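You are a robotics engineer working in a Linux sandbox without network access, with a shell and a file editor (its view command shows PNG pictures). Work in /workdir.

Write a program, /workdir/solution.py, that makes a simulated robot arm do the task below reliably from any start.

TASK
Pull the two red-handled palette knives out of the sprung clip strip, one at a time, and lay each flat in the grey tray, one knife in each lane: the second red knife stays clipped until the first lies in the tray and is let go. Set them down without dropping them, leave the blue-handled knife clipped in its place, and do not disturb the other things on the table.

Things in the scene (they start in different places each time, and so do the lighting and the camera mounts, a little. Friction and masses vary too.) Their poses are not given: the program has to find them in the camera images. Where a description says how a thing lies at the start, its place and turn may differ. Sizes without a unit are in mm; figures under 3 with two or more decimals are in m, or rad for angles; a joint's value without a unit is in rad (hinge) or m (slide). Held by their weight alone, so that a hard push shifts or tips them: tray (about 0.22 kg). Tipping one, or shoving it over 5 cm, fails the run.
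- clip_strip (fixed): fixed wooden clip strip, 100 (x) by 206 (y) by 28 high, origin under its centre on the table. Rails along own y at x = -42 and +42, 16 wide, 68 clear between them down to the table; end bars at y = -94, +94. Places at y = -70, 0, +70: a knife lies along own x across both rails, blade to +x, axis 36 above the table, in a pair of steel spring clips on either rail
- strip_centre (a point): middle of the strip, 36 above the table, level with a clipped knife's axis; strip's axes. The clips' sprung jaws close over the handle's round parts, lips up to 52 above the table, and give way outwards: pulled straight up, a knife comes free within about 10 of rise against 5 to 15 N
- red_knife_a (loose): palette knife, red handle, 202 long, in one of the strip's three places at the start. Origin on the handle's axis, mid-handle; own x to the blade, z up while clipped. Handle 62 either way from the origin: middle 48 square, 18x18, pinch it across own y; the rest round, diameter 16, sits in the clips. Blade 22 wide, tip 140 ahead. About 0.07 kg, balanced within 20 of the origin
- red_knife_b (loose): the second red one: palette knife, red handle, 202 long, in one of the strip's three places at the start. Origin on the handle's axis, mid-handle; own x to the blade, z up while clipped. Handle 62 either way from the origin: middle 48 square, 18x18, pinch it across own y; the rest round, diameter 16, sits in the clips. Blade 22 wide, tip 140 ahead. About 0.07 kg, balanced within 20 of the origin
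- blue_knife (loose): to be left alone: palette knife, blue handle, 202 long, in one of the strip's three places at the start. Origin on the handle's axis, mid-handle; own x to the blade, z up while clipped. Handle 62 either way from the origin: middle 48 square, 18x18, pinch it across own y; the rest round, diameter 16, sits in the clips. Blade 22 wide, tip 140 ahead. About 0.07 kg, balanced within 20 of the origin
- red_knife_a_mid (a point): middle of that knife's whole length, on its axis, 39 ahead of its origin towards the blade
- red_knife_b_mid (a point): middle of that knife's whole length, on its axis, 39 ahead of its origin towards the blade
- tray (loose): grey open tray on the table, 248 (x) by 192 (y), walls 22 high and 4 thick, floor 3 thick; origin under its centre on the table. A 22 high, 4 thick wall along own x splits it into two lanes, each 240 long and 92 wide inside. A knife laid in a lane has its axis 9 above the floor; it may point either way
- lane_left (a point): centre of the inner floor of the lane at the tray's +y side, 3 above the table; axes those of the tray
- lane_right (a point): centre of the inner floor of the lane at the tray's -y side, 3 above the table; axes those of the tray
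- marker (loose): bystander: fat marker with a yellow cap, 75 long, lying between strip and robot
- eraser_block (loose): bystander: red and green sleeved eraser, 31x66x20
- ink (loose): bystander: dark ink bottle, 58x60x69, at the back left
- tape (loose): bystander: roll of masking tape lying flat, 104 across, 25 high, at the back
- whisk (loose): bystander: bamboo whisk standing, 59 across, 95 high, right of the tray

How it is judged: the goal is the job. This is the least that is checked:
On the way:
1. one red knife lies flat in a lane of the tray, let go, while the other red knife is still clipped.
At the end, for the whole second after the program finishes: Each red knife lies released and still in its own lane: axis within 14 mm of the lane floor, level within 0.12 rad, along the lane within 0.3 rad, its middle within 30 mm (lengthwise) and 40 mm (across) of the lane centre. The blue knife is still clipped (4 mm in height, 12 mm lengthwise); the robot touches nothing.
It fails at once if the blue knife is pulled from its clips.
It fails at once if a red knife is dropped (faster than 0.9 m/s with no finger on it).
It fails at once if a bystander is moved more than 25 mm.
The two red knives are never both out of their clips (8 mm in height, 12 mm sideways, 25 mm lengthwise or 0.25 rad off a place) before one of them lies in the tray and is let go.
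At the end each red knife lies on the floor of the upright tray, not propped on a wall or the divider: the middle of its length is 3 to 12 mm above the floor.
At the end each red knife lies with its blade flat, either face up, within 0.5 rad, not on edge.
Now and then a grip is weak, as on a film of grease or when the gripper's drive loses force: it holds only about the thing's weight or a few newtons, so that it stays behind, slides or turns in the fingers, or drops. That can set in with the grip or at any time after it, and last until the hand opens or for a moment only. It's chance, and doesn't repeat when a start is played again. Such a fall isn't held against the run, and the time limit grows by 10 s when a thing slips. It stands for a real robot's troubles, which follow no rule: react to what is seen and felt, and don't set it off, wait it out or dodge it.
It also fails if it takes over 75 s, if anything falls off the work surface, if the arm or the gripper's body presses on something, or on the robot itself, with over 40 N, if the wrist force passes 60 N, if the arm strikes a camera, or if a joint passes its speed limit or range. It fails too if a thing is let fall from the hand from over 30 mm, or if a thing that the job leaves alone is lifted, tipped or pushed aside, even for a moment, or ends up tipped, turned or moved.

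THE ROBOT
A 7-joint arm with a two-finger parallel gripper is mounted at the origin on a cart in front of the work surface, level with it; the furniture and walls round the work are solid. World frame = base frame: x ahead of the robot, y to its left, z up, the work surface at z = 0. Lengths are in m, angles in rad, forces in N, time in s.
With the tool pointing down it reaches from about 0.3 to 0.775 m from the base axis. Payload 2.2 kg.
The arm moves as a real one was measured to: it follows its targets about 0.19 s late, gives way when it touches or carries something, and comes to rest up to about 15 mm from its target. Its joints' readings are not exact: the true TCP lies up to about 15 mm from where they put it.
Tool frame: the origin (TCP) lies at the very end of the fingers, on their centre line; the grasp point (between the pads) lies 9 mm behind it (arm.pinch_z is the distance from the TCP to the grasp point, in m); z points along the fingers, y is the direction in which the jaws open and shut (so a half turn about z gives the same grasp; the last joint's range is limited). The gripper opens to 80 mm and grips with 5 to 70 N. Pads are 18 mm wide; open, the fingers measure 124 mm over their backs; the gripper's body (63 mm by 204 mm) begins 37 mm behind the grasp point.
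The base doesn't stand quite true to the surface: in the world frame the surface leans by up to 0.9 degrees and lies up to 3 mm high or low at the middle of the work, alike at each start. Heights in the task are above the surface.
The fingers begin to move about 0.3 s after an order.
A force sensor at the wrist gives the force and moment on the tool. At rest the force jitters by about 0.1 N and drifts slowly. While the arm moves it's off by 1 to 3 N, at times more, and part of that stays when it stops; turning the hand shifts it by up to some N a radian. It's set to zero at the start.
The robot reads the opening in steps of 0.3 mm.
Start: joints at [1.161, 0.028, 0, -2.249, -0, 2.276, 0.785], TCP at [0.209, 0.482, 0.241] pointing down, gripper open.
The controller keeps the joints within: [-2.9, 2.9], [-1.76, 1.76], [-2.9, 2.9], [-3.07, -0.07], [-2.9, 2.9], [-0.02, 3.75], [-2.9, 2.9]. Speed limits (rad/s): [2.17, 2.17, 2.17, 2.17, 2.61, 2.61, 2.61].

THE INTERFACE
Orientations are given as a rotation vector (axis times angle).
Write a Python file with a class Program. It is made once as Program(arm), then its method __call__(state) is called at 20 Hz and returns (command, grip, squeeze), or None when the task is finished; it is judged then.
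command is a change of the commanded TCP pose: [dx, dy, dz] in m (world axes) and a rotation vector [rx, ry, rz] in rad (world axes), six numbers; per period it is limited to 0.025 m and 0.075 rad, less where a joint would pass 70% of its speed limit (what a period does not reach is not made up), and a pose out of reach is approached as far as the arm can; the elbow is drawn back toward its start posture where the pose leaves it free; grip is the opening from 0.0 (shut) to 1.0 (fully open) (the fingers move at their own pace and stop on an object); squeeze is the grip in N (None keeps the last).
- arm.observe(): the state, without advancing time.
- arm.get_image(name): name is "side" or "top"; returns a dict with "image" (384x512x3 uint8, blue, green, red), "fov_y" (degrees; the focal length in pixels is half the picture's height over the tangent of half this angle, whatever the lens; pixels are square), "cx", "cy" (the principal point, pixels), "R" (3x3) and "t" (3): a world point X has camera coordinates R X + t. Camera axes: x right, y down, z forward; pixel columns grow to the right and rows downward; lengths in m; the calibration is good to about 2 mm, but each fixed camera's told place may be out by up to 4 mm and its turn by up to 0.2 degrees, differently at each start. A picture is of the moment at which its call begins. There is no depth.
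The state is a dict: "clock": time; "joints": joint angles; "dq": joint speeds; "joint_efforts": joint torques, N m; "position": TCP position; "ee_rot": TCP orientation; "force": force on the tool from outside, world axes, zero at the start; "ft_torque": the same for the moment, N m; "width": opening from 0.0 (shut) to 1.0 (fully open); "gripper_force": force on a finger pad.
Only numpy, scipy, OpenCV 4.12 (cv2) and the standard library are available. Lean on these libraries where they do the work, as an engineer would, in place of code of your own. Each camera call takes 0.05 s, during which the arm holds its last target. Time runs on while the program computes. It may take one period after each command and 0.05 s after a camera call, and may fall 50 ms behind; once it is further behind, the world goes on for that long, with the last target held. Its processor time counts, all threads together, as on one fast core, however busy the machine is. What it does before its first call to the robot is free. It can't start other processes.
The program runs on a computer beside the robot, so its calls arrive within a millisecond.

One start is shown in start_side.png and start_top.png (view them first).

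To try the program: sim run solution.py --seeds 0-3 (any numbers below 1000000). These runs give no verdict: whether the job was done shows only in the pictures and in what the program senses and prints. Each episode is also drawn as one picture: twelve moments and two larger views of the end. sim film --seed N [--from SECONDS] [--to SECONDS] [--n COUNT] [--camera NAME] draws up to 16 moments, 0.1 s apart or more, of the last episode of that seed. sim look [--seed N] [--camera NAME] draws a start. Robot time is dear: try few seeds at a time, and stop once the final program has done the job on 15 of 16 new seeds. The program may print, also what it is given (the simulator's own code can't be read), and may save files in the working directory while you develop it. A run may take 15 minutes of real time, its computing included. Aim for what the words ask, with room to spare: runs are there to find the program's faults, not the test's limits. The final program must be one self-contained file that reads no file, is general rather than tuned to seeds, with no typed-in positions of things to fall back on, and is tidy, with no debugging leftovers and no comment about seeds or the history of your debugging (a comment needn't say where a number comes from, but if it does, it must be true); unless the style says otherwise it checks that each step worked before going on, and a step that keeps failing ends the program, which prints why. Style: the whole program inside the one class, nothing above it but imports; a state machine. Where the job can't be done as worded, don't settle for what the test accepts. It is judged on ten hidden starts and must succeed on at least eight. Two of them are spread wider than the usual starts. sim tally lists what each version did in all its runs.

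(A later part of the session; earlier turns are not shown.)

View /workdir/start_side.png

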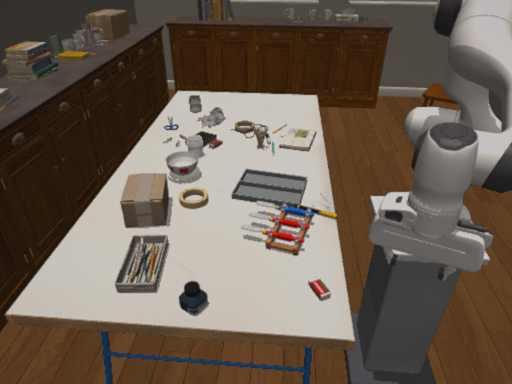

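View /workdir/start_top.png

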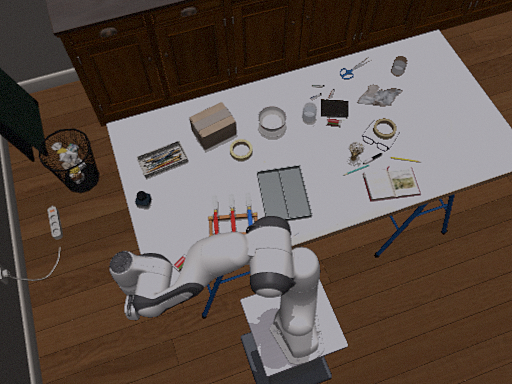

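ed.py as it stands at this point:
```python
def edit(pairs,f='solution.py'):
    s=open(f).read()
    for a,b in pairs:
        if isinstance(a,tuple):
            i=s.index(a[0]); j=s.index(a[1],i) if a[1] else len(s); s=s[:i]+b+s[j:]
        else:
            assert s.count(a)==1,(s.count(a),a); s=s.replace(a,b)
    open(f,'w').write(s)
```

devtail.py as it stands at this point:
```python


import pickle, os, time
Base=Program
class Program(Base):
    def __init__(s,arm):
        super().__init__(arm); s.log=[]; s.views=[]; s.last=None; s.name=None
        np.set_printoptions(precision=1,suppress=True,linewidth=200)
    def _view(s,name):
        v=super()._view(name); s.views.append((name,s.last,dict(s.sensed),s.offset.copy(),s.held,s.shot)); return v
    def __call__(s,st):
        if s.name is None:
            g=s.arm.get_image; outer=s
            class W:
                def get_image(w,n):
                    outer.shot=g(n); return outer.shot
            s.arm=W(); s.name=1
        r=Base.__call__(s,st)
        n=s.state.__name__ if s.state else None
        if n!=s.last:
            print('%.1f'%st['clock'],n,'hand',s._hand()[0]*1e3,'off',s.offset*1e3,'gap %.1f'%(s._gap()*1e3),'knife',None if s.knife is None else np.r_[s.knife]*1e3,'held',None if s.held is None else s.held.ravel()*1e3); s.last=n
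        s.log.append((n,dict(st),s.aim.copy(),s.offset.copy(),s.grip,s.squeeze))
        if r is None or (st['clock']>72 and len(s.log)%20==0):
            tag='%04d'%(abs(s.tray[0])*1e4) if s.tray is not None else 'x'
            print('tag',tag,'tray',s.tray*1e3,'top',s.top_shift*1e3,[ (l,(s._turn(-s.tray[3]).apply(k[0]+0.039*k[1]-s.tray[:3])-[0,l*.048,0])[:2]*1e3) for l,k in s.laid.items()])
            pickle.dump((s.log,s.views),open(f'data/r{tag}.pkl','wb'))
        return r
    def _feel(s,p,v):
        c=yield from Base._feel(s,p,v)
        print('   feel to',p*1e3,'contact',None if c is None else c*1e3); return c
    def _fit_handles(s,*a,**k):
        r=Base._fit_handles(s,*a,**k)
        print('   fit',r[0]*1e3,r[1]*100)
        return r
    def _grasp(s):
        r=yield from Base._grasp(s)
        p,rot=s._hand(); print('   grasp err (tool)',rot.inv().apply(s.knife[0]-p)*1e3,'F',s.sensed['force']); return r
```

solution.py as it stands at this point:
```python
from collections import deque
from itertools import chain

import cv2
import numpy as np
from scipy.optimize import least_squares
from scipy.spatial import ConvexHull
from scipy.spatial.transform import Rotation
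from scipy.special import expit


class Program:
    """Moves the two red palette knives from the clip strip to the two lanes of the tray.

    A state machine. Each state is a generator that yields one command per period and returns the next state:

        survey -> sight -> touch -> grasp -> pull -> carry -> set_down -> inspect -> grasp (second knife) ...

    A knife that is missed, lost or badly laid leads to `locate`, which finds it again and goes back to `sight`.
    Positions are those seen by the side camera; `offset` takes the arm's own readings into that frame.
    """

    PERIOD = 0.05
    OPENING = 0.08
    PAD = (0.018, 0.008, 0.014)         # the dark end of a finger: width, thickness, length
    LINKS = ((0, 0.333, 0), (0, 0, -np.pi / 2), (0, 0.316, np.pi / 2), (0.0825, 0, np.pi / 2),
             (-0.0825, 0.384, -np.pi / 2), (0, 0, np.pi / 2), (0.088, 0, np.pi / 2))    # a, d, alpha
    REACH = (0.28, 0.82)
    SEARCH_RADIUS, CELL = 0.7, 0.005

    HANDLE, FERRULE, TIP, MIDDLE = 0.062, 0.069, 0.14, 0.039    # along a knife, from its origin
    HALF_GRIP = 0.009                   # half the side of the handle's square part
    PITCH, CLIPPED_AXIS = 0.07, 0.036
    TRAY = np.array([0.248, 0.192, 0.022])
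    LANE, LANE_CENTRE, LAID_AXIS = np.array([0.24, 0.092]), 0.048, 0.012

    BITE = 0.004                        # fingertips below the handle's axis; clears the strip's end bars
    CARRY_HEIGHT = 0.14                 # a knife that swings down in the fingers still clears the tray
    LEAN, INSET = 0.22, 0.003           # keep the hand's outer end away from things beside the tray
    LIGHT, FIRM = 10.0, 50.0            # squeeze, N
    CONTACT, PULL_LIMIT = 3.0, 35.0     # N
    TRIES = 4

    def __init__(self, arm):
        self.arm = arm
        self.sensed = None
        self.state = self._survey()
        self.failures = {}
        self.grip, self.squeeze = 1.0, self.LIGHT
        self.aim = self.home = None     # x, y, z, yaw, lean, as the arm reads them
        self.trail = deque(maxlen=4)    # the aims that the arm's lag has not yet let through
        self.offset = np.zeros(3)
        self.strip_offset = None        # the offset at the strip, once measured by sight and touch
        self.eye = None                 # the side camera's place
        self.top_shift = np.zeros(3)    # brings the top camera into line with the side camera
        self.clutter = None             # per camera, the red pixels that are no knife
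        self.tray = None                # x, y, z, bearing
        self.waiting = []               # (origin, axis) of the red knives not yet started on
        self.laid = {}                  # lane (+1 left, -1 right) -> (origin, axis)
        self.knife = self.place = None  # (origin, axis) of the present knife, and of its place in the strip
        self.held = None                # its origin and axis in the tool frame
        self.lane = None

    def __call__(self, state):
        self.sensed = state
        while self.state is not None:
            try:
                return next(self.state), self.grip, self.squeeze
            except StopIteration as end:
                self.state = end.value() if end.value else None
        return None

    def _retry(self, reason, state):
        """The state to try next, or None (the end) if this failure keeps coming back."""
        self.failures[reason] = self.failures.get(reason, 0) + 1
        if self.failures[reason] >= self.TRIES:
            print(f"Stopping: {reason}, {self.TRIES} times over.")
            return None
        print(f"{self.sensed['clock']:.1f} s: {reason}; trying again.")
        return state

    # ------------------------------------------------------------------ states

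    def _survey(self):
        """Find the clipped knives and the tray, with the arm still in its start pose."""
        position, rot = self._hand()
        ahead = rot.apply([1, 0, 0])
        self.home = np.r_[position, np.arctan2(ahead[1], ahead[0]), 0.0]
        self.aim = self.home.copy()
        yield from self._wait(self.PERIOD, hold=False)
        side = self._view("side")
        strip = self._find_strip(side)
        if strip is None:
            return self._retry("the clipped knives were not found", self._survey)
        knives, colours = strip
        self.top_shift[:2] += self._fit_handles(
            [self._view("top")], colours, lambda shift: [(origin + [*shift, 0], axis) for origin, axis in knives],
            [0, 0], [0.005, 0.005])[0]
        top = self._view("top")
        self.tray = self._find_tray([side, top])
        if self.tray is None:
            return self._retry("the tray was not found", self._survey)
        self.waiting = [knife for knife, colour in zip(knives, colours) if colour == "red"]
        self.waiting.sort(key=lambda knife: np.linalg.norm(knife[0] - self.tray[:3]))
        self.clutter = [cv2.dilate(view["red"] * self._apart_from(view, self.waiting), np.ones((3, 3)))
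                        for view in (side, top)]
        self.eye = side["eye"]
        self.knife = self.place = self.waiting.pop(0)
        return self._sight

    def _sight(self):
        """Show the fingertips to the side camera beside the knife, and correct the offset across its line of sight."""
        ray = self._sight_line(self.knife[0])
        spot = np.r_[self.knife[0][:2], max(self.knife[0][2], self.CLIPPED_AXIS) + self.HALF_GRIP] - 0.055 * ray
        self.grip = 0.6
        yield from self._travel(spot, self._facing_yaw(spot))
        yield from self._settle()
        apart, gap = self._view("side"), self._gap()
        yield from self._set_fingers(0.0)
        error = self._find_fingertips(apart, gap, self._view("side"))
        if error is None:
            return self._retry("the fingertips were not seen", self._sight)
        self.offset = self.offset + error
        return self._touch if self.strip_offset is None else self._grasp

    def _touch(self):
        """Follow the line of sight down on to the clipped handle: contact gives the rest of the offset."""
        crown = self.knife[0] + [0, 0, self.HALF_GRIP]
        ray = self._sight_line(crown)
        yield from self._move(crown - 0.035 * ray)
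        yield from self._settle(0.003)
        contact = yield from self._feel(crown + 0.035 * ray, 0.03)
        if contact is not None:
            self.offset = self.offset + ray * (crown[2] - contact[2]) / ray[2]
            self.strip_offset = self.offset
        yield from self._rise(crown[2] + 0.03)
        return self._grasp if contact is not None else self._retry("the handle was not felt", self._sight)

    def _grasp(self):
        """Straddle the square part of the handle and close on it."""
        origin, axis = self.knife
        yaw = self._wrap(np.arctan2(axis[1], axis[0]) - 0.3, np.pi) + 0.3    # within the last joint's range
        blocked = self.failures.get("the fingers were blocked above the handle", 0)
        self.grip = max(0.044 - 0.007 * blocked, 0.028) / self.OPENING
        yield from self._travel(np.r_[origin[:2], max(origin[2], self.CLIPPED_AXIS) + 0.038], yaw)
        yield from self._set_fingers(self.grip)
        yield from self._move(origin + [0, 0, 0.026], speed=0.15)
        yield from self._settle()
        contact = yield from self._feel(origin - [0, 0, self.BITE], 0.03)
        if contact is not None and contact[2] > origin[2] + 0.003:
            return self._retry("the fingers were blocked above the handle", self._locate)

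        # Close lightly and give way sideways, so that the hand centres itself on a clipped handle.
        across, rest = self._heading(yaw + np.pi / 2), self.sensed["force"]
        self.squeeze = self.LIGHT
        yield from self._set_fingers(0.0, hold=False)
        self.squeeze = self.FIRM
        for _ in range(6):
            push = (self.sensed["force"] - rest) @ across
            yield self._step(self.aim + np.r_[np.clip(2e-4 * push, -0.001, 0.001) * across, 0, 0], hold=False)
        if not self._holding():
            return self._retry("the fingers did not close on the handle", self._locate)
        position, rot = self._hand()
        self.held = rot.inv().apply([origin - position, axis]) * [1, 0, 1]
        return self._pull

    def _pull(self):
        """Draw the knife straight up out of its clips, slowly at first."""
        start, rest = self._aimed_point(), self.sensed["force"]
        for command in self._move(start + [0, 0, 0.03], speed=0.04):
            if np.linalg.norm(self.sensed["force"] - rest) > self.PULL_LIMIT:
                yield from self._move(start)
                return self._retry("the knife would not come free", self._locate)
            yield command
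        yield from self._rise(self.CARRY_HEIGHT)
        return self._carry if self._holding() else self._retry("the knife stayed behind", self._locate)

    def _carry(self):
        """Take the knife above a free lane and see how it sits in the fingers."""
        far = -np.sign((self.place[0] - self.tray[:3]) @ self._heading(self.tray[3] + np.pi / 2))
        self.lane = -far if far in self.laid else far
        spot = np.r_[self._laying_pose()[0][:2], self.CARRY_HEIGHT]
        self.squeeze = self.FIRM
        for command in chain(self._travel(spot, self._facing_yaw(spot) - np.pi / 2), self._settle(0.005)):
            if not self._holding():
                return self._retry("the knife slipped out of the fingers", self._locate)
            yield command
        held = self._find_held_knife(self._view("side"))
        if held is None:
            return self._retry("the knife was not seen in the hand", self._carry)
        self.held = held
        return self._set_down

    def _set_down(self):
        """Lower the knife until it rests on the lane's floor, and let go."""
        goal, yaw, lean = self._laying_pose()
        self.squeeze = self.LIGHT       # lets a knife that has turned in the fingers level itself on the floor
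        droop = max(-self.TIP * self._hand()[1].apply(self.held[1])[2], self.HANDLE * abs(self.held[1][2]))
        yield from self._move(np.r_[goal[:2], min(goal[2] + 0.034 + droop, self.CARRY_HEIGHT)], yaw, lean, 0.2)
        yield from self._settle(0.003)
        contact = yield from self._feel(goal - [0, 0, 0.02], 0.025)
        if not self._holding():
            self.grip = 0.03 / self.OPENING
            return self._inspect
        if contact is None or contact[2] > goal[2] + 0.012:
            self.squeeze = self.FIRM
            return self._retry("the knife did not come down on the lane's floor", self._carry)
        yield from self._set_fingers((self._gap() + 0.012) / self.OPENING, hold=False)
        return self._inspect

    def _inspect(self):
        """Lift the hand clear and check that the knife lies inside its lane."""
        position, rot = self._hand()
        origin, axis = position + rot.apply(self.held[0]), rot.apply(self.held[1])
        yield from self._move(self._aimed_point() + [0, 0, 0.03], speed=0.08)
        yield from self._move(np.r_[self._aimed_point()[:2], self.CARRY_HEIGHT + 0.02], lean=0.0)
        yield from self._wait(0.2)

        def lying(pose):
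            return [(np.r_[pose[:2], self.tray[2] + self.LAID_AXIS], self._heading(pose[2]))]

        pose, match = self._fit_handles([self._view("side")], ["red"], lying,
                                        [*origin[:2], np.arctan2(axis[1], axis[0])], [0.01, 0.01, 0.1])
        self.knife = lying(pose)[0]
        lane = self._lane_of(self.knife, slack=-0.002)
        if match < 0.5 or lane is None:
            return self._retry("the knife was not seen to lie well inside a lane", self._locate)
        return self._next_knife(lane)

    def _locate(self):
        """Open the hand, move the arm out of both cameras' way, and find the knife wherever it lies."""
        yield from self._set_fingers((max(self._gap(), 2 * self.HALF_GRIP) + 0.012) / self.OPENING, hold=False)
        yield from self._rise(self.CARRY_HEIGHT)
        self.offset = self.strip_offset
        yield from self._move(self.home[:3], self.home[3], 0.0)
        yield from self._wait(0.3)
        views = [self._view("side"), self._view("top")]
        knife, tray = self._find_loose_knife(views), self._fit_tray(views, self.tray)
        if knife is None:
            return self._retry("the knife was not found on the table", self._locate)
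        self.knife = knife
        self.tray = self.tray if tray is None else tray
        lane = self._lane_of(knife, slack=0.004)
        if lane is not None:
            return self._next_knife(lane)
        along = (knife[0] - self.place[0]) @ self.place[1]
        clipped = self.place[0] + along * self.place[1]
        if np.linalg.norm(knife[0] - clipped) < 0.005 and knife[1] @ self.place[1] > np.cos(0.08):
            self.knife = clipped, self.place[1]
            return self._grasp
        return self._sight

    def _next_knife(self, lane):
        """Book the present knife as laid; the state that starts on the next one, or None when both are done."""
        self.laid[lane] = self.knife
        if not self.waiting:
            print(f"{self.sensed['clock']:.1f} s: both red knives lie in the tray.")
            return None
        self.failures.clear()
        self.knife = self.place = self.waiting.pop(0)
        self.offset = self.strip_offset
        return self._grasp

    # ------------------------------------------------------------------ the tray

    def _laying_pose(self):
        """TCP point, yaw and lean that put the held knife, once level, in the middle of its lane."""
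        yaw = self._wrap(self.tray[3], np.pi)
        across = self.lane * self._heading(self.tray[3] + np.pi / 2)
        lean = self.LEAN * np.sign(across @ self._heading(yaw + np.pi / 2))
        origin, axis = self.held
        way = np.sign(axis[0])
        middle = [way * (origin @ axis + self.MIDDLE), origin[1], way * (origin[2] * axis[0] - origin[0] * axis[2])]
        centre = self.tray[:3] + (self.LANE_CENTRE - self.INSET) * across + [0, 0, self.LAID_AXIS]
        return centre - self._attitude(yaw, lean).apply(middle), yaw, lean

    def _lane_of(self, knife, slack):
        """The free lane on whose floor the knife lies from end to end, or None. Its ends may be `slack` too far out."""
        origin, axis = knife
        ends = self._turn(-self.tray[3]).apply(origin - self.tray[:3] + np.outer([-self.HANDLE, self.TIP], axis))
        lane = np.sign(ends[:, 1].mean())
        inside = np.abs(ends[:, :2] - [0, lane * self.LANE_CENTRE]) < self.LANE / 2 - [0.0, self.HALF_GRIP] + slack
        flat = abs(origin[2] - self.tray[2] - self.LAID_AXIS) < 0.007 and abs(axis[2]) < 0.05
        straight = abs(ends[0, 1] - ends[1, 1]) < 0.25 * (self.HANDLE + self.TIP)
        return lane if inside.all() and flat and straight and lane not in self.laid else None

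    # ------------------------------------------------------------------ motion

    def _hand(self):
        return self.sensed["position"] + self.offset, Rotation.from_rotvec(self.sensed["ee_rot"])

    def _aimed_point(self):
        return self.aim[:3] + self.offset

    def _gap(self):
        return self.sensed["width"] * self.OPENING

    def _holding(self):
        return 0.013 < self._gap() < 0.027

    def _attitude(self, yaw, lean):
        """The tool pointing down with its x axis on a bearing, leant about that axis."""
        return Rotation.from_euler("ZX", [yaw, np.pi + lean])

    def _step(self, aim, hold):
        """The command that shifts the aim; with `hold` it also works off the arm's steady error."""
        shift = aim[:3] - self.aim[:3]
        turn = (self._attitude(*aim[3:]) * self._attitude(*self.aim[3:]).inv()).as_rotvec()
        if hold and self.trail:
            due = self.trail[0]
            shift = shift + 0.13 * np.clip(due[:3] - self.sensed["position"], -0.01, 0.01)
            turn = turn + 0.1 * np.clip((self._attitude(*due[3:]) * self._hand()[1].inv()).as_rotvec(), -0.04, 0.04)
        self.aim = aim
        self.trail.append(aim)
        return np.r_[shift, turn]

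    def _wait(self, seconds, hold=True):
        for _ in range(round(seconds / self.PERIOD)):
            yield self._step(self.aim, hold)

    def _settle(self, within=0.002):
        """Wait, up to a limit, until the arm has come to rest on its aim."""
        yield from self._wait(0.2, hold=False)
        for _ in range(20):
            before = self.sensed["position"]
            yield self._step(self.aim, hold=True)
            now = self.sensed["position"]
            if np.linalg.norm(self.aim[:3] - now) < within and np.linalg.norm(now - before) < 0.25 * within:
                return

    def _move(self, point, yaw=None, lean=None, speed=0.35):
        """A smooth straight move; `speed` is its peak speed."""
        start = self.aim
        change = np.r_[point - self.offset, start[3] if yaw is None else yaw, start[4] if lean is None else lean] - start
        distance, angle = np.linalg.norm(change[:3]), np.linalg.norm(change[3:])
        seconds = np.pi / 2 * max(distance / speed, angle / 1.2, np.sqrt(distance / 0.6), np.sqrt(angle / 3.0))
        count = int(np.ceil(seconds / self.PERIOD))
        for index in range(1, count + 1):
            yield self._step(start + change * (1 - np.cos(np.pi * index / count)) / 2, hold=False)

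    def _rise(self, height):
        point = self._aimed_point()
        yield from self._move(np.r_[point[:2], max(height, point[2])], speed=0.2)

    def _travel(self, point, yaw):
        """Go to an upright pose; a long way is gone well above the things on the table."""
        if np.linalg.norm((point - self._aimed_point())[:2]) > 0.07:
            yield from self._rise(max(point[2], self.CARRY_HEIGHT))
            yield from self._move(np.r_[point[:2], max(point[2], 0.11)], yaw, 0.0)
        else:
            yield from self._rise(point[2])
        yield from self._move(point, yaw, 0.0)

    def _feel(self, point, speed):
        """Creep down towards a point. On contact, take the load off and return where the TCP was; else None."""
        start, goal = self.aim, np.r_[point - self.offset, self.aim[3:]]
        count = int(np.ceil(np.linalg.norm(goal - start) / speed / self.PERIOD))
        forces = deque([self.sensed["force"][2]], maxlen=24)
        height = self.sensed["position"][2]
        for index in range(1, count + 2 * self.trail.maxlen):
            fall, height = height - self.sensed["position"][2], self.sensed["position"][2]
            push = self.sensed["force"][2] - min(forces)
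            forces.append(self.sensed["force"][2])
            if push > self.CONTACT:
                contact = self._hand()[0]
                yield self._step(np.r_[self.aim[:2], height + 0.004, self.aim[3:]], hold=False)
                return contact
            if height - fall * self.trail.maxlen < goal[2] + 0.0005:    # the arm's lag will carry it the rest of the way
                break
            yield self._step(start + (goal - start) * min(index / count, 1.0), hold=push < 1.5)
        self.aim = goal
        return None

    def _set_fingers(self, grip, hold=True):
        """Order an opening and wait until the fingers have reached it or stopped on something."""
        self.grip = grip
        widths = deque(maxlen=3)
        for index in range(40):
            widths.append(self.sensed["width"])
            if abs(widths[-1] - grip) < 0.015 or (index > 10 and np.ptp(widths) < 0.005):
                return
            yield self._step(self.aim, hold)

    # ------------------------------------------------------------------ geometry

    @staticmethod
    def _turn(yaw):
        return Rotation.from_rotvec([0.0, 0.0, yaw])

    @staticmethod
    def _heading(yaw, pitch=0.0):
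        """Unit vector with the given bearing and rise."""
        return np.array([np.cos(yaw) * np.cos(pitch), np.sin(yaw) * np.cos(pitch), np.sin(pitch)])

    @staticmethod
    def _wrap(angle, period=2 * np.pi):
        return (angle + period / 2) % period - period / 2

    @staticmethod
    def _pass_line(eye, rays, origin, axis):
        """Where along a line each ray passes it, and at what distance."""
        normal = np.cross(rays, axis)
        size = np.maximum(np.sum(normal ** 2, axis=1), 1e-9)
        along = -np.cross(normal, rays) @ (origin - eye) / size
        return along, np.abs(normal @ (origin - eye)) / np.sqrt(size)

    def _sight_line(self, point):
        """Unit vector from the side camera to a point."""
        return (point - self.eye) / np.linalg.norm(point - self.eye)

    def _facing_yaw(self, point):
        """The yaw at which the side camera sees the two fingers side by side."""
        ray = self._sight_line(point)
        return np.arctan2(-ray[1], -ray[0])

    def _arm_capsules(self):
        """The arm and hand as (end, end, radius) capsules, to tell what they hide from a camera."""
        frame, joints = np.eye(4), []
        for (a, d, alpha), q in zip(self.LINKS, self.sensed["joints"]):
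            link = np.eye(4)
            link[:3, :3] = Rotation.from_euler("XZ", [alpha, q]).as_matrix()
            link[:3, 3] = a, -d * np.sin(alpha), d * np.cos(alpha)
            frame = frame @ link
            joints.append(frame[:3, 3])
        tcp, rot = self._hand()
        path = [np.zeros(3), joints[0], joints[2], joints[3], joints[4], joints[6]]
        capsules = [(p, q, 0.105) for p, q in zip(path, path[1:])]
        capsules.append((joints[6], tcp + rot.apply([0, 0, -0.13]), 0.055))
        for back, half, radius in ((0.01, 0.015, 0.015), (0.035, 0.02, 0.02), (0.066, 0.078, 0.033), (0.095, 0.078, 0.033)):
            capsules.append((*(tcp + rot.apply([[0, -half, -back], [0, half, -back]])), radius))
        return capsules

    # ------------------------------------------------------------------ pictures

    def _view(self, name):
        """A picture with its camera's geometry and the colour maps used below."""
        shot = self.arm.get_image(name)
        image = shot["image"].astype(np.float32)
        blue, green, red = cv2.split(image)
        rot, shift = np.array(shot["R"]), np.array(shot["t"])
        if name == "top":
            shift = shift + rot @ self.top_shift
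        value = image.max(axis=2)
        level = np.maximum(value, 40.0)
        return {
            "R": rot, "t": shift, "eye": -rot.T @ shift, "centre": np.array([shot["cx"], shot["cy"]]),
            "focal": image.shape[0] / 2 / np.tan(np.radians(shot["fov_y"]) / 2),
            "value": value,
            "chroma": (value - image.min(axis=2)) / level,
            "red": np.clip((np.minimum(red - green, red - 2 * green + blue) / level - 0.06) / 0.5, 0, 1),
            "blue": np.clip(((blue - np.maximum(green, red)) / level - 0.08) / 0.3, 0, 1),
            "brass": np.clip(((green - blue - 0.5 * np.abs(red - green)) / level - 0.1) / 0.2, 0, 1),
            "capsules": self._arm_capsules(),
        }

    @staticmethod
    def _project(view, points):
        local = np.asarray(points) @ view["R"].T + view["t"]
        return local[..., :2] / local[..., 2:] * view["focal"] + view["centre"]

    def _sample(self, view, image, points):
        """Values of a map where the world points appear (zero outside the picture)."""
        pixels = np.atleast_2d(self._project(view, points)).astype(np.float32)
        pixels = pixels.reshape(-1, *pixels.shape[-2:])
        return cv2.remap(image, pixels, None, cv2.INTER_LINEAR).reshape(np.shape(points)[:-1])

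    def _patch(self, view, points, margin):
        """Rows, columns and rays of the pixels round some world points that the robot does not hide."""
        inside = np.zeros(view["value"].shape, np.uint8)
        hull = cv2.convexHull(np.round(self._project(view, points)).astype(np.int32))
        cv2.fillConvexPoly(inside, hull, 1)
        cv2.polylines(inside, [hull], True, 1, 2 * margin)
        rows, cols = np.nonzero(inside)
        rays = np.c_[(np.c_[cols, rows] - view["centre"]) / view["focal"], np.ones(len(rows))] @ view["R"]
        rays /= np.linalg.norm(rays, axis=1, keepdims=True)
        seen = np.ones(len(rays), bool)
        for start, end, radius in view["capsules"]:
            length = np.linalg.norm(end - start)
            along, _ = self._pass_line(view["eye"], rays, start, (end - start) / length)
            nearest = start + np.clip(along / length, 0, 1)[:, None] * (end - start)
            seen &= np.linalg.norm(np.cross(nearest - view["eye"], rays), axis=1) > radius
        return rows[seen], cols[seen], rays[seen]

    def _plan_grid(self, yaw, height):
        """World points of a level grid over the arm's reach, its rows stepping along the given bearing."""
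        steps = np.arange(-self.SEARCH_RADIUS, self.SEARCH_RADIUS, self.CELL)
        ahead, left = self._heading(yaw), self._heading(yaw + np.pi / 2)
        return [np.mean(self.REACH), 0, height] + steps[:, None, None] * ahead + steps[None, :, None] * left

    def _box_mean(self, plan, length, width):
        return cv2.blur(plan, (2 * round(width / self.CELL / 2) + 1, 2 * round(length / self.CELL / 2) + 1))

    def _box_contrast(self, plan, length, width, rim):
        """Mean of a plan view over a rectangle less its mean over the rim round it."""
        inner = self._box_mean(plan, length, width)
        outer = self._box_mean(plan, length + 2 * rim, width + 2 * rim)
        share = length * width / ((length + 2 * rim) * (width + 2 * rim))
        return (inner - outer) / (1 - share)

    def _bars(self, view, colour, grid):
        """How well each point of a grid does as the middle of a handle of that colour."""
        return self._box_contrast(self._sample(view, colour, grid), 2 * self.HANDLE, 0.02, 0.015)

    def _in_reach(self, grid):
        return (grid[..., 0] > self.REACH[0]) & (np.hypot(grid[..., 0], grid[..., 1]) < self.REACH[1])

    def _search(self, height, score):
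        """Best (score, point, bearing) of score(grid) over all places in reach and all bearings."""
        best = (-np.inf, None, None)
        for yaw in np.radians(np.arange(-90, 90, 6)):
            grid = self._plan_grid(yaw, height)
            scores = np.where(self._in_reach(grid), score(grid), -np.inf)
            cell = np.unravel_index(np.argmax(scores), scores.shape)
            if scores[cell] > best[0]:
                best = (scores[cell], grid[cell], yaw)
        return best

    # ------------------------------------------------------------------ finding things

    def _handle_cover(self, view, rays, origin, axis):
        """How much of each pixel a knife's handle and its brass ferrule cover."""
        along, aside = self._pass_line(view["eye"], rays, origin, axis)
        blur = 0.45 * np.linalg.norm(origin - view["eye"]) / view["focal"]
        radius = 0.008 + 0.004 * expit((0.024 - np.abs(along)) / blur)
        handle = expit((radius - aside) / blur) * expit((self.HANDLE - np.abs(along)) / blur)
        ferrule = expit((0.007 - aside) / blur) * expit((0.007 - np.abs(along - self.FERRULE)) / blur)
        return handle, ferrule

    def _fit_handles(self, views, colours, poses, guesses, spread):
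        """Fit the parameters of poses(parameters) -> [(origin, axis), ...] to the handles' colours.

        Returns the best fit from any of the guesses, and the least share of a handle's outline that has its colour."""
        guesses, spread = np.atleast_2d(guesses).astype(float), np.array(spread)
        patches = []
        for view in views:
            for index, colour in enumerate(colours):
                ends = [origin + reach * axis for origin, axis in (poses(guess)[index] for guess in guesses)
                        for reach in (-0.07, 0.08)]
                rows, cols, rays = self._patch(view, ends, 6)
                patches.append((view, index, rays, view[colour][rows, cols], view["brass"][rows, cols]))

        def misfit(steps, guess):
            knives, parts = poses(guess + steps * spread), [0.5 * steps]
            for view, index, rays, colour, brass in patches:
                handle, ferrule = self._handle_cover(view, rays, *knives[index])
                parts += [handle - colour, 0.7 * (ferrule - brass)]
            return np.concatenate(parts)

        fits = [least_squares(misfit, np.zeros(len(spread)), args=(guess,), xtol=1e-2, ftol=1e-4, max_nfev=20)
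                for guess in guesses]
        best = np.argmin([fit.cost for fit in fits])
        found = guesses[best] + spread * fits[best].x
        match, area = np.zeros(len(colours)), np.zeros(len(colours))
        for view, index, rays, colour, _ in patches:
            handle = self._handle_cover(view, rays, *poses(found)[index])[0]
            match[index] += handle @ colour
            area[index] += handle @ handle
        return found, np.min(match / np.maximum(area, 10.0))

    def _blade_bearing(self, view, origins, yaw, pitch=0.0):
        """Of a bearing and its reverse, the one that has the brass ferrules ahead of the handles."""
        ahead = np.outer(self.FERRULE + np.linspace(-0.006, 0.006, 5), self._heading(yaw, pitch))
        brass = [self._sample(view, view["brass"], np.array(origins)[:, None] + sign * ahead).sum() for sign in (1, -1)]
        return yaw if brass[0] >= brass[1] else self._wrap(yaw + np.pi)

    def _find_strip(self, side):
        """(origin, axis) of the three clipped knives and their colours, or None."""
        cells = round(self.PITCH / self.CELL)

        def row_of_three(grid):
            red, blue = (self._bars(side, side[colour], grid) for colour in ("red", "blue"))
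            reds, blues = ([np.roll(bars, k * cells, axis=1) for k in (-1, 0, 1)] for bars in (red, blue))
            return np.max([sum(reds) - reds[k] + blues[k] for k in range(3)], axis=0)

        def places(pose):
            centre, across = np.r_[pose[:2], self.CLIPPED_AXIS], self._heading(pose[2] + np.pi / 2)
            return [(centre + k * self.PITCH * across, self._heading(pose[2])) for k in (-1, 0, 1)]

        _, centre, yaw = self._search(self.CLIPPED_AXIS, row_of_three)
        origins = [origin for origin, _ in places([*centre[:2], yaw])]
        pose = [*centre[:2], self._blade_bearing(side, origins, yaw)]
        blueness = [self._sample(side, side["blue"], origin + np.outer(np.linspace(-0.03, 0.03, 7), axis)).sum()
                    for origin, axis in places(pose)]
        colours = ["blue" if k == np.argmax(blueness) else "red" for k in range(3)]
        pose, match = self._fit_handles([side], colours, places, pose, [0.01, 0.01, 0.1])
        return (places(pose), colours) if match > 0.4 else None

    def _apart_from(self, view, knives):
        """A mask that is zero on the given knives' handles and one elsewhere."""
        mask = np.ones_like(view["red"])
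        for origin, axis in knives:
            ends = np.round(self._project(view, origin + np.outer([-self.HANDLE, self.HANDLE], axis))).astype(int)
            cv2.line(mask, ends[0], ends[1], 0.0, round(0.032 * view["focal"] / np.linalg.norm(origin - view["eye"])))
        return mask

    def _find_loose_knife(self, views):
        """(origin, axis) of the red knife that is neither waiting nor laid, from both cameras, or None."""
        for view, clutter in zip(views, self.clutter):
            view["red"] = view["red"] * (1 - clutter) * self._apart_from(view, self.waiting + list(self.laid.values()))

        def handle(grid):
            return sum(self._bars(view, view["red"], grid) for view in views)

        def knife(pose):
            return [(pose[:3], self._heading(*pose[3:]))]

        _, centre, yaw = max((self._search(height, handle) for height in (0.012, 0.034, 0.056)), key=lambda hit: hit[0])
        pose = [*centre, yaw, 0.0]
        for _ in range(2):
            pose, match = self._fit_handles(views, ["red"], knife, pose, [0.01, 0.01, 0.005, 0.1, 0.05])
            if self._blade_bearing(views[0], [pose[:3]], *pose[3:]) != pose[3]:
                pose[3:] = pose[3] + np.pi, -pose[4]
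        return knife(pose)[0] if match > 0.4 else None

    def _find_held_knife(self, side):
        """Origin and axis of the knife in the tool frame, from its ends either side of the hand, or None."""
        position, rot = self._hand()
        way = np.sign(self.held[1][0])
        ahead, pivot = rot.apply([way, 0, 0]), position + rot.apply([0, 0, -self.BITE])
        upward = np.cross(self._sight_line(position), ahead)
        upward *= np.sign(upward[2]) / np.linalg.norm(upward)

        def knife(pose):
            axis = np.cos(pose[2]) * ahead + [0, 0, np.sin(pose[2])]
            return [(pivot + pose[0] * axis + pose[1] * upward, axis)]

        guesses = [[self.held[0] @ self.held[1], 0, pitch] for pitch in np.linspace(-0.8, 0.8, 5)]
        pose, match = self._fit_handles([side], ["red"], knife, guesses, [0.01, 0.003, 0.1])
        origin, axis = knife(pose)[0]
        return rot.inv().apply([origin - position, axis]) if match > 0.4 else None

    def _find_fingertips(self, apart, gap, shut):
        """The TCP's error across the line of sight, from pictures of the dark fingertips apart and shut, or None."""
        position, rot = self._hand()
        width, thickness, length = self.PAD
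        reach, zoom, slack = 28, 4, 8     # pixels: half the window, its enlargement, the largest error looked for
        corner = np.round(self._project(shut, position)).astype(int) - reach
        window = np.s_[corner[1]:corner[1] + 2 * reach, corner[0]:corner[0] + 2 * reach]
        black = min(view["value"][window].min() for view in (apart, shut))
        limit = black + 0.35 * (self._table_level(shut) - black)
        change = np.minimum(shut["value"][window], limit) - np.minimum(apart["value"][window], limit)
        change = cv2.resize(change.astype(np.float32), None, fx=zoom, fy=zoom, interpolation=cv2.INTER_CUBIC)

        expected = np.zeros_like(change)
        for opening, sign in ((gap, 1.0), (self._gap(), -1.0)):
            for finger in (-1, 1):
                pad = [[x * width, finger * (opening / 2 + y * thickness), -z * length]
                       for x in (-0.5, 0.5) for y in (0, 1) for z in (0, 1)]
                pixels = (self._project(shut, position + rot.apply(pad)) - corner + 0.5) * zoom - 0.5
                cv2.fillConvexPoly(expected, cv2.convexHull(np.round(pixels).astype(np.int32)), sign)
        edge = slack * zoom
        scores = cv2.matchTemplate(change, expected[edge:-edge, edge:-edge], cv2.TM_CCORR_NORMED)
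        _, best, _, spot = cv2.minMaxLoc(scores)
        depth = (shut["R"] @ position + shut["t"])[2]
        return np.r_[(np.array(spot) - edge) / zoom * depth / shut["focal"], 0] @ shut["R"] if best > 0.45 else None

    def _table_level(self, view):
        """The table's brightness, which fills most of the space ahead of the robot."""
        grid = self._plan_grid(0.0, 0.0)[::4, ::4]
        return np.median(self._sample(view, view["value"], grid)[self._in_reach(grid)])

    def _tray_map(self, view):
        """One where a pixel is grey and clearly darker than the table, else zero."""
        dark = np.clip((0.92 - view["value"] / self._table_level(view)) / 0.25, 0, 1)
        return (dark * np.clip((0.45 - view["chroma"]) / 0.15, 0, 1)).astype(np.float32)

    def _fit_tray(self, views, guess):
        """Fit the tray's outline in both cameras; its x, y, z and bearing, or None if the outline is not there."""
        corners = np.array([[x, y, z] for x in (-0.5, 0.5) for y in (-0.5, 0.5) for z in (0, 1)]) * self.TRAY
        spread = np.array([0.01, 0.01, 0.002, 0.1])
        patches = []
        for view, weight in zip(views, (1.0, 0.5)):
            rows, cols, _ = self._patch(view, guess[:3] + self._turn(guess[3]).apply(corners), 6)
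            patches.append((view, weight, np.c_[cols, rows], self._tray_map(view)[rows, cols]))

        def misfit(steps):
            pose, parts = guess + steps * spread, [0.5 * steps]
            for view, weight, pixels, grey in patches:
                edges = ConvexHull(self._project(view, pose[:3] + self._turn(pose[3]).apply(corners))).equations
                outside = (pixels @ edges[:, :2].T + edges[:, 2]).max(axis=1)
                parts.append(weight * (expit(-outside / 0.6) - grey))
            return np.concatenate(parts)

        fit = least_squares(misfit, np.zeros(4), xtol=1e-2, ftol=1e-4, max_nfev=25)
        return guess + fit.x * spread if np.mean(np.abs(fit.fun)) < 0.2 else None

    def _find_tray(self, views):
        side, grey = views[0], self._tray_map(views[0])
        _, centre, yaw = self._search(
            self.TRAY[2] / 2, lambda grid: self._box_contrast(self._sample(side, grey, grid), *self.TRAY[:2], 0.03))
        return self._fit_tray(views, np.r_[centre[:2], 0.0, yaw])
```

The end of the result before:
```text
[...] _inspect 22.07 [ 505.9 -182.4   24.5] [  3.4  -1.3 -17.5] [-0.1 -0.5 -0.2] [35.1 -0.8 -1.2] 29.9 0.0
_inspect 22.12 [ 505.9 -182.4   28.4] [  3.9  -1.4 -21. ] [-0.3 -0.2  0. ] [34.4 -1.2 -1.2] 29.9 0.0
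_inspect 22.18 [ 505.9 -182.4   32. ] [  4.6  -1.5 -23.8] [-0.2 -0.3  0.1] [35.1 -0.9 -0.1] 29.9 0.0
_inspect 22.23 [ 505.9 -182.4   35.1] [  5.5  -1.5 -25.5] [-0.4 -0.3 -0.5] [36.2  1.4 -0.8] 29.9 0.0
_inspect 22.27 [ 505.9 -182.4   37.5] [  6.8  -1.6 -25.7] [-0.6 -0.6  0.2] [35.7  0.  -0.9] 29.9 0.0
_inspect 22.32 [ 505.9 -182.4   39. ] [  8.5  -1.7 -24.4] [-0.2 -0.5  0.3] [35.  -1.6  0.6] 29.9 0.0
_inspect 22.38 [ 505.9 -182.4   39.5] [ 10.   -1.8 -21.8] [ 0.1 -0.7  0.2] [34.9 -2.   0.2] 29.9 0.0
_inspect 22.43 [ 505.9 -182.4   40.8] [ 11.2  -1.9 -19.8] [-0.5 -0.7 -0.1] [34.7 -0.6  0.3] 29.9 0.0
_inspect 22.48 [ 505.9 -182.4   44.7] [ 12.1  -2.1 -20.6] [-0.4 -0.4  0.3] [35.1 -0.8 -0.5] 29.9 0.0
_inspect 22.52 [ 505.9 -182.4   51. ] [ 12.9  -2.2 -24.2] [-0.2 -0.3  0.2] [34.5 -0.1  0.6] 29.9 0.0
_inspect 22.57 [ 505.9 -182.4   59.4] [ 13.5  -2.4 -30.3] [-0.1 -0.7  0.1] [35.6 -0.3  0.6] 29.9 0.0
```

```bash
cd /workdir; python3 - <<'E'
from ed import edit
edit([("print('%.1f'%st['clock'],n,'hand',s._hand()[0]*1e3,'off',s.offset*1e3,'gap %.1f'%(s._gap()*1e3),'knife',None if s.knife is None else np.r_[s.knife]*1e3,'held',None if s.held is None else s.held.ravel()*1e3)",
"print('%.1f'%st['clock'],n,*{'_grasp':('off',s.offset*1e3,'knife',s.knife and np.r_[s.knife]*1e3),'_set_down':('gap %.1f'%(s._gap()*1e3),)}.get(n,()))"),
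("print('   feel to',p*1e3,'contact',None if c is None else c*1e3); return c","c is None or print('   feel to',p*1e3,'contact',c*1e3); return c"),
("r[0]*1e3,r[1]*100","r[0]*1e3,'%.2f'%r[1]"),("[ (l,(s._turn","[ (int(l),(s._turn")],'devtail.py')
E
cat solution.py devtail.py > dev.py; sim run dev.py --seeds 3-10 > o.txt; grep -E "^seed.*:|peaks|tag|again|Stop|both|Error|err " o.txt; sim tally
```

```text
seed 3: ran (38.54 s, 0.44 s of it while the program computed)
  peaks (forces smoothed over 0.04 s; joint_speed as a share of its limit): {'wrist_N': 9.18, 'joint_speed': 0.42}
       grasp err (tool) [ 2.9 -1.9 -4.2] F [-1.3 -0.9  2.3]
       grasp err (tool) [-2.  -1.9 -4.8] F [-1.  -1.8  2.6]
    37.2 s: both red knives lie in the tray.
    tag 6216 tray [ 621.6 -282.3   -1.1 -304.8] top [0.3 2.1 0. ] [(-1, array([-3.3,  9.8])), (1, array([-1.3,  4.6]))]
seed 4: ran (39.59 s, 0.39 s of it while the program computed)
  peaks (forces smoothed over 0.04 s; joint_speed as a share of its limit): {'wrist_N': 8.87, 'joint_speed': 0.42}
       grasp err (tool) [ 4.8  1.4 -4. ] F [-0.9  1.9  1.7]
       grasp err (tool) [-0.9  2.  -3.9] F [-0.5  1.1  0.4]
    38.2 s: both red knives lie in the tray.
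    tag 6052 tray [ 605.2 -195.5   -5.7  119.9] top [-9.7 -2.5  0. ] [(-1, array([-1.3, -3.1])), (1, array([ 1.5, -7.1]))]
seed 5: ran (40.67 s, 0.42 s of it while the program computed)
  peaks (forces smoothed over 0.04 s; joint_speed as a share of its limit): {'wrist_N': 9.01, 'joint_speed': 0.42}
       grasp err (tool) [-1.1 -0.  -4.1] F [-1.7 -1.2  5.3]
       grasp err (tool) [-1.4  0.1 -4.7] F [-1.3 -2.1  5. ]
    39.3 s: both red knives lie in the tray.
    tag 6469 tray [ 647.  -262.9   -4.8   28.2] top [-2.2  3.2  0. ] [(-1, array([-0.1,  6.9])), (1, array([1.7, 2.1]))]
seed 6: ran (39.9 s, 0.45 s of it while the program computed)
  peaks (forces smoothed over 0.04 s; joint_speed as a share of its limit): {'wrist_N': 8.31, 'joint_speed': 0.42}
       grasp err (tool) [-1.6 -1.2 -4.1] F [-2.  -2.3  5.3]
       grasp err (tool) [-1.6 -0.8 -4.6] F [-1.6 -2.6  5. ]
    38.5 s: both red knives lie in the tray.
    tag 5324 tray [ 532.5 -233.8   -4.7   69.6] top [ 3.3 -0.8  0. ] [(-1, array([0.6, 1.1])), (1, array([-0.3,  0.3]))]
seed 7: ran (37.14 s, 0.39 s of it while the program computed)
  peaks (forces smoothed over 0.04 s; joint_speed as a share of its limit): {'wrist_N': 8.96, 'joint_speed': 0.43}
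       grasp err (tool) [ 1.8 -2.4 -4.3] F [-2.4 -1.1  5.1]
       grasp err (tool) [-2.3 -2.3 -4.9] F [-1.3 -1.7  2.6]
    35.8 s: both red knives lie in the tray.
    tag 5051 tray [ 505.2 -187.6   -4.5 -211.4] top [5.2 4.8 0. ] [(-1, array([0.6, 3.2])), (1, array([ 1.2, -1.1]))]
seed 8: ran (37.99 s, 0.39 s of it while the program computed)
  peaks (forces smoothed over 0.04 s; joint_speed as a share of its limit): {'wrist_N': 8.88, 'joint_speed': 0.42}
       grasp err (tool) [ 3.8 -3.4 -4.7] F [-0.8  0.2  1.3]
       grasp err (tool) [-2.  -3.1 -4.7] F [-0.8 -0.3  1.5]
    36.6 s: both red knives lie in the tray.
    tag 5726 tray [ 572.6 -231.3   -2.9  245.1] top [ 0.1 10.9  0. ] [(-1, array([-1.1,  2.3])), (1, array([ 1.6, -0.2]))]
seed 9: ran (37.74 s, 0.44 s of it while the program computed)
  peaks (forces smoothed over 0.04 s; joint_speed as a share of its limit): {'wrist_N': 9.11, 'joint_speed': 0.42}
       grasp err (tool) [ 4.5  2.4 -4.3] F [-2.  -0.2  1.8]
       grasp err (tool) [-1.2  2.7 -4.3] F [-0.5  0.3  0.2]
    36.4 s: both red knives lie in the tray.
    tag 6436 tray [ 643.6 -214.3   -7.9 -130.3] top [ 5.1 -7.7  0. ] [(-1, array([ 0.3, -1.2])), (1, array([ 4. , -8.9]))]
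seed 10: ran (39.27 s, 0.37 s of it while the program computed)
  peaks (forces smoothed over 0.04 s; joint_speed as a share of its limit): {'wrist_N': 8.37, 'joint_speed': 0.42}
       grasp err (tool) [ 4.7  0.8 -4.5] F [-0.3  1.   1.1]
       grasp err (tool) [-1.   0.9 -4.1] F [0.1 0.5 0.5]
    37.9 s: both red knives lie in the tray.
    tag 5982 tray [ 598.2 -183.9   -5.3  208.2] top [-1.3 -1.   0. ] [(-1, array([-1.3, -0.2])), (1, array([ 1.5, -6.1]))]
seed 3 drawn, picture: /workdir/pics/film_25_3.png
seed 4 drawn, picture: /workdir/pics/film_25_4.png
seed 5 drawn, picture: /workdir/pics/film_25_5.png
seed 6 drawn, picture: /workdir/pics/film_25_6.png
seed 7 drawn, picture: /workdir/pics/film_25_7.png
seed 8 drawn, picture: /workdir/pics/film_25_8.png
seed 9 drawn, picture: /workdir/pics/film_25_9.png
seed 10 drawn, picture: /workdir/pics/film_25_10.png
version 1, grab.py: 12 runs, on seeds 0-11; peak wrist force 0 N, highest fall 0 mm, largest shift of a thing to be left alone 0 mm
version 2, ex1.py: 1 runs, on seeds 0; peak wrist force 1 N, highest fall 0 mm, largest shift of a thing to be left alone 0 mm
version 3, dev.py: 1 runs, on seeds 0; peak wrist force 10 N, highest fall 0 mm, largest shift of a thing to be left alone 0 mm
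version 4, dev.py: 3 runs, on seeds 0-2; peak wrist force 10 N, highest fall 0 mm, largest shift of a thing to be left alone 0 mm
version 5, dev.py: 8 runs, on seeds 3-10; peak wrist force 9 N, highest fall 0 mm, largest shift of a thing to be left alone 0 mm
The program as it stands hasn't run.
```

```bash
cd /workdir; python3 - <<'E'
from ed import edit
edit([("guesses = [[self.held[0] @ self.held[1], 0, pitch] for pitch in np.linspace(-0.8, 0.8, 5)]",
"guesses = [[slide, 0, pitch] for slide in (-0.015, 0.015) for pitch in np.linspace(-0.8, 0.8, 5)]"),
("return 0.013 < self._gap()","return 0.01 < self._gap()")])
E
cat > fault.py <<'E'

Dev=Program
class Program(Dev):
    F='XXX'; done=False; tilt=0.0
    def _attitude(s,yaw,lean):
        return Dev._attitude(s,yaw,lean)
    def pitch_by(s,a):
        ax=s._heading(s.aim[3]+np.pi/2); s.tilt+=a
        for i in range(16): yield np.r_[0,0,0,ax*a/16]
        yield from s._wait(0.4,hold=False)
    def _pull(s):
        if s.done: return (yield from Dev._pull(s))
        if s.F=='stay':
            s.done=True; s.squeeze=5; s.grip=0.0183/0.08
            yield from s._wait(0.5,hold=False); yield from s._move(s._aimed_point()+[0,0,0.03],speed=.04); s.grip=0; yield from s._wait(0.6,hold=False)
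        if s.F in('down','up'):
            s.done=True; a=0.65 if s.F=='up' else -0.65
            yield from s._set_fingers(0.4,hold=False); yield from s._move(s._aimed_point()+[0,0,0.004]); yield from s.pitch_by(a); yield from s._set_fingers(0,hold=False)
            yield from s._move(s._aimed_point()+[0,0,0.03],speed=.04); yield from s._rise(0.14); yield from s.pitch_by(-a)
        return (yield from Dev._pull(s))
    def _carry(s):
        if s.done or s.F not in('table','wall','strip','end'): return (yield from Dev._carry(s))
        s.done=True; o,a=s.knife; y=np.arctan2(a[1],a[0])
        p,yaw={'table':(np.r_[(o[:2]+s.tray[:2])/2+[-0.02,-0.02],0],0.7),'wall':(s.tray[:3]+[-0.03,0.02,0],s.tray[3]-0.5),
               'strip':(o+[0.005,0.008,0],y+0.15),'end':(s.tray[:3]+s._turn(s.tray[3]).apply([-0.005,-0.048,0]),s.tray[3])}[s.F]
        yield from s._move(np.r_[p[:2],0.14],yaw); yield from s._move(np.r_[p[:2],0.075]); yield from s._settle()
        yield from s._feel(np.r_[p[:2],-0.01],0.04); yield from s._set_fingers(0.45,hold=False); yield from s._rise(0.14)
        yield from s._set_fingers(0); print('FAULT done',s.sensed['clock'])
        return (yield from Dev._carry(s))
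E
cat > fr.sh <<'E'
cat solution.py devtail.py fault.py | sed "s/XXX/$1/" > f_$1.py; sim run f_$1.py --seeds $2
E
for x in "stay 20" "table 1" "wall 22" "down 23"; do bash fr.sh $x; done 2>&1 | cut -c1-190
```

```text
seed 20: ran (56.19 s, 1.24 s of it while the program computed)
  peaks (forces smoothed over 0.04 s; joint_speed as a share of its limit): {'wrist_N': 8.4, 'joint_speed': 0.42}
  printed:
    0.0 _survey
       fit [632.3 123.8  11.6] 0.84
       fit [-4.7  1.2] 0.91
    0.1 _sight
    5.3 _touch
       feel to [636.7  97.3  22.6] contact [631.2 128.1  48.9]
    7.6 _grasp off [-0.8 -3.4 -5.7] knife [632.3 123.8  36.  999.9  11.6   0. ]
       grasp err (tool) [ 4.2 -2.  -4.2] F [-0.4 -0.6  1.9]
    13.3 _pull
    17.3 s: the knife stayed behind; trying again.
    17.3 _locate
       fit [636.6 124.1  35.9   4.2 -18.6] 0.88
       fit [636.6 124.1  36.    3.2 -20.1] 0.88
    20.8 _grasp off [-0.8 -3.4 -5.7] knife [636.6 123.8  36.  999.9  11.6   0. ]
       grasp err (tool) [-1.2 -1.9 -4.3] F [ 1.1 -1.2  0.3]
    27.8 _pull
    29.6 _carry
       fit [ 4.5 -0.1  6.2] 0.92
    32.5 _set_down gap 18.1
       feel to [ 449.7 -277.9  -11.6] contact [ 450.6 -279.5    6.3]
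    36.8 _inspect
       fit [ 454.3 -273.   -54.8] 1.00
    38.4 _grasp off [-0.8 -3.4 -5.7] knife [631.4 193.7  36.  999.9  11.6   0. ]
       grasp err (tool) [-1.5 -1.9 -4.2] F [ 0.9 -1.3  0.9]
    44.4 _pull
    46.2 _carry
       fit [2.9 1.2 2.5] 0.84
    49.0 _set_down gap 17.6
       feel to [ 453.7 -185.4  -12.6] contact [ 454.  -185.6    3.8]
    53.3 _inspect
       fit [ 457.5 -180.9  -40.9] 1.05
    54.8 s: both red knives lie in the tray.
    54.8 None
    tag 4944 tray [ 494.4 -233.2    0.2  -26.2] top [-4.7  1.2  0. ] [(-1, array([-0.1,  6. ])), (1, array([0.8, 2.7]))]
seed 20 drawn, picture: /workdir/pics/film_26_20.png
1 run
seed 1: ran (64.18 s, 1.18 s of it while the program computed)
  peaks (forces smoothed over 0.04 s; joint_speed as a share of its limit): {'wrist_N': 9.93, 'joint_speed': 0.45}
  printed:
    0.0 _survey
       fit [444.2 297.  271.8] 0.86
       fit [-2.9  9.7] 0.00
    0.1 _sight
    4.3 _touch
       feel to [462.5 203.9  21.2] contact [463.4 234.4  49.3]
    6.5 _grasp off [-6.9 -4.6 -4.9] knife [463.  229.5  36.  963.3 268.5   0. ]
       grasp err (tool) [-1.  -2.  -5.7] F [-2.  -1.2  3.7]
    11.4 _pull
    13.3 _carry
       feel to [516.2 -75.3 -10. ] contact [517.1 -75.2   1. ]
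    FAULT done 20.925
    20.9 s: the knife slipped out of the fingers; trying again.
    20.9 _locate
       fit [519.  -69.2   7.9 714.9  39.3] 0.99
       fit [519.  -69.4   7.7 720.   46.2] 0.99
    24.8 _sight
    30.5 _grasp off [-4.4 -4.  -5.6] knife [519.  -69.4   7.7 751.  658.7  46.2]
       grasp err (tool) [-0.7 -1.1 -3.8] F [-1.1 -0.4  2.2]
    34.8 _pull
    36.9 _carry
       fit [ 2.9 -5.2 43.6] 0.93
    38.7 _set_down gap 17.6
       feel to [ 561.7 -381.5   -9.4] contact [ 562.3 -382.1    8.4]
    43.2 _inspect
       fit [ 563.5 -373.2 -163.7] 1.06
    44.7 _grasp off [-6.9 -4.6 -4.9] knife [425.4 364.4  36.  963.3 268.5   0. ]
       grasp err (tool) [-1.7 -1.4 -4.7] F [-2.2 -2.6  4.8]
    51.7 _pull
    53.5 _carry
       fit [ 7.4 -2.4 32.2] 0.91
    57.3 _set_down gap 17.6
       feel to [ 569.5 -290.3  -12.5] contact [ 567.1 -289.     4.3]
    61.3 _inspect
       fit [ 574.3 -280.  -153.1] 1.07
    62.8 s: both red knives lie in the tray.
    62.8 None
    tag 6095 tray [ 609.5 -340.4   -2.5 -134.1] top [-2.9  9.7  0. ] [(-1, array([-2.2,  8.2])), (1, array([-4. ,  6.5]))]
seed 1 drawn, picture: /workdir/pics/film_27_1.png
1 run
seed 22: ran (40.98 s, 1.12 s of it while the program computed)
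  peaks (forces smoothed over 0.04 s; joint_speed as a share of its limit): {'wrist_N': 9.79, 'joint_speed': 0.42}
  printed:
    0.0 _survey
       fit [449.9 198.1  96.1] 0.74
       fit [2.6 1. ] 0.92
    0.1 _sight
    4.5 _touch
       feel to [456.3 101.5  22.7] contact [458.8 132.8  47.5]
    6.8 _grasp off [-7.2 -2.8 -3.7] knife [456.6 128.4  36.  995.4  95.9   0. ]
       grasp err (tool) [ 1.5 -1.  -4.2] F [-1.3  0.1  2.8]
    12.2 _pull
    14.0 _carry
       feel to [633.1 -87.2 -10. ] contact [632.4 -87.1  26.4]
    FAULT done 20.2417
    20.2 s: the knife slipped out of the fingers; trying again.
    20.2 _locate
       fit [ 648.8  -69.1   10.1 -208.8    0.4] 0.98
       fit [ 648.9  -69.1   10.1 -208.8    0.4] 0.98
    24.5 _grasp off [-7.2 -2.8 -3.7] knife [449.9 198.1  36.  995.4  95.9   0. ]
       grasp err (tool) [-1.1 -0.7 -4.7] F [-0.2 -0.4  0.6]
    30.6 _pull
    32.4 _carry
       fit [ 5.  -3.5  4.9] 0.58
    34.4 _set_down gap 17.6
       feel to [ 611.1 -145.4  -14.1] contact [ 610.6 -145.3    8.7]
    38.1 _inspect
       fit [ 617.  -142.4 -219.6] 0.69
    39.6 s: both red knives lie in the tray.
    39.6 None
    tag 6632 tray [ 663.2 -107.6   -5.6 -190.3] top [2.6 1.  0. ] [(1, array([ 17.6, -13.6])), (-1, array([0.2, 3.9]))]
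seed 22 drawn, picture: /workdir/pics/film_28_22.png
1 run
seed 23: ran (46.55 s, 0.6 s of it while the program computed)
  peaks (forces smoothed over 0.04 s; joint_speed as a share of its limit): {'wrist_N': 8.07, 'joint_speed': 0.5}
  printed:
    0.0 _survey
       fit [ 517.   103.4 -236.3] 0.86
       fit [ 2.5 -2.9] 0.94
    0.1 _sight
    5.0 _touch
       feel to [501.4   7.2  24.2] contact [501.3  34.1  44.5]
    7.6 _grasp off [-5.7  2.8 -3.3] knife [ 500.6   35.3   36.   972.2 -234.1    0. ]
       grasp err (tool) [ 4.4 -0.4 -3.3] F [-1.1 -0.7  1.8]
    13.4 _pull
    20.1 _carry
       fit [   9.    -1.7 -632. ] 0.90
    21.9 _set_down gap 17.9
       feel to [ 480.  -294.7  -18.3] contact [ 480.2 -295.2   10.3]
    29.0 _inspect
       fit [ 489.3 -299.8 -331.5] 1.10
    30.5 _grasp off [-5.7  2.8 -3.3] knife [ 533.4  171.4   36.   972.2 -234.1    0. ]
       grasp err (tool) [-1.5 -0.2 -4.5] F [-1.6 -1.5  0.9]
    36.0 _pull
    37.9 _carry
       fit [ 2.8 -1.8  8.9] 0.97
    39.9 _set_down gap 17.6
       feel to [ 510.5 -208.8  -19.2] contact [ 508.2 -207.9    5.6]
    43.6 _inspect
       fit [ 514.1 -213.7 -293.7] 1.09
    45.2 s: both red knives lie in the tray.
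    45.2 None
    tag 5379 tray [ 537.9 -263.5   -8.6 -288.2] top [ 2.5 -2.9  0. ] [(-1, array([ 2.7, -2.3])), (1, array([ 2. , -7.3]))]
seed 23 drawn, picture: /workdir/pics/film_29_23.png
1 run
```

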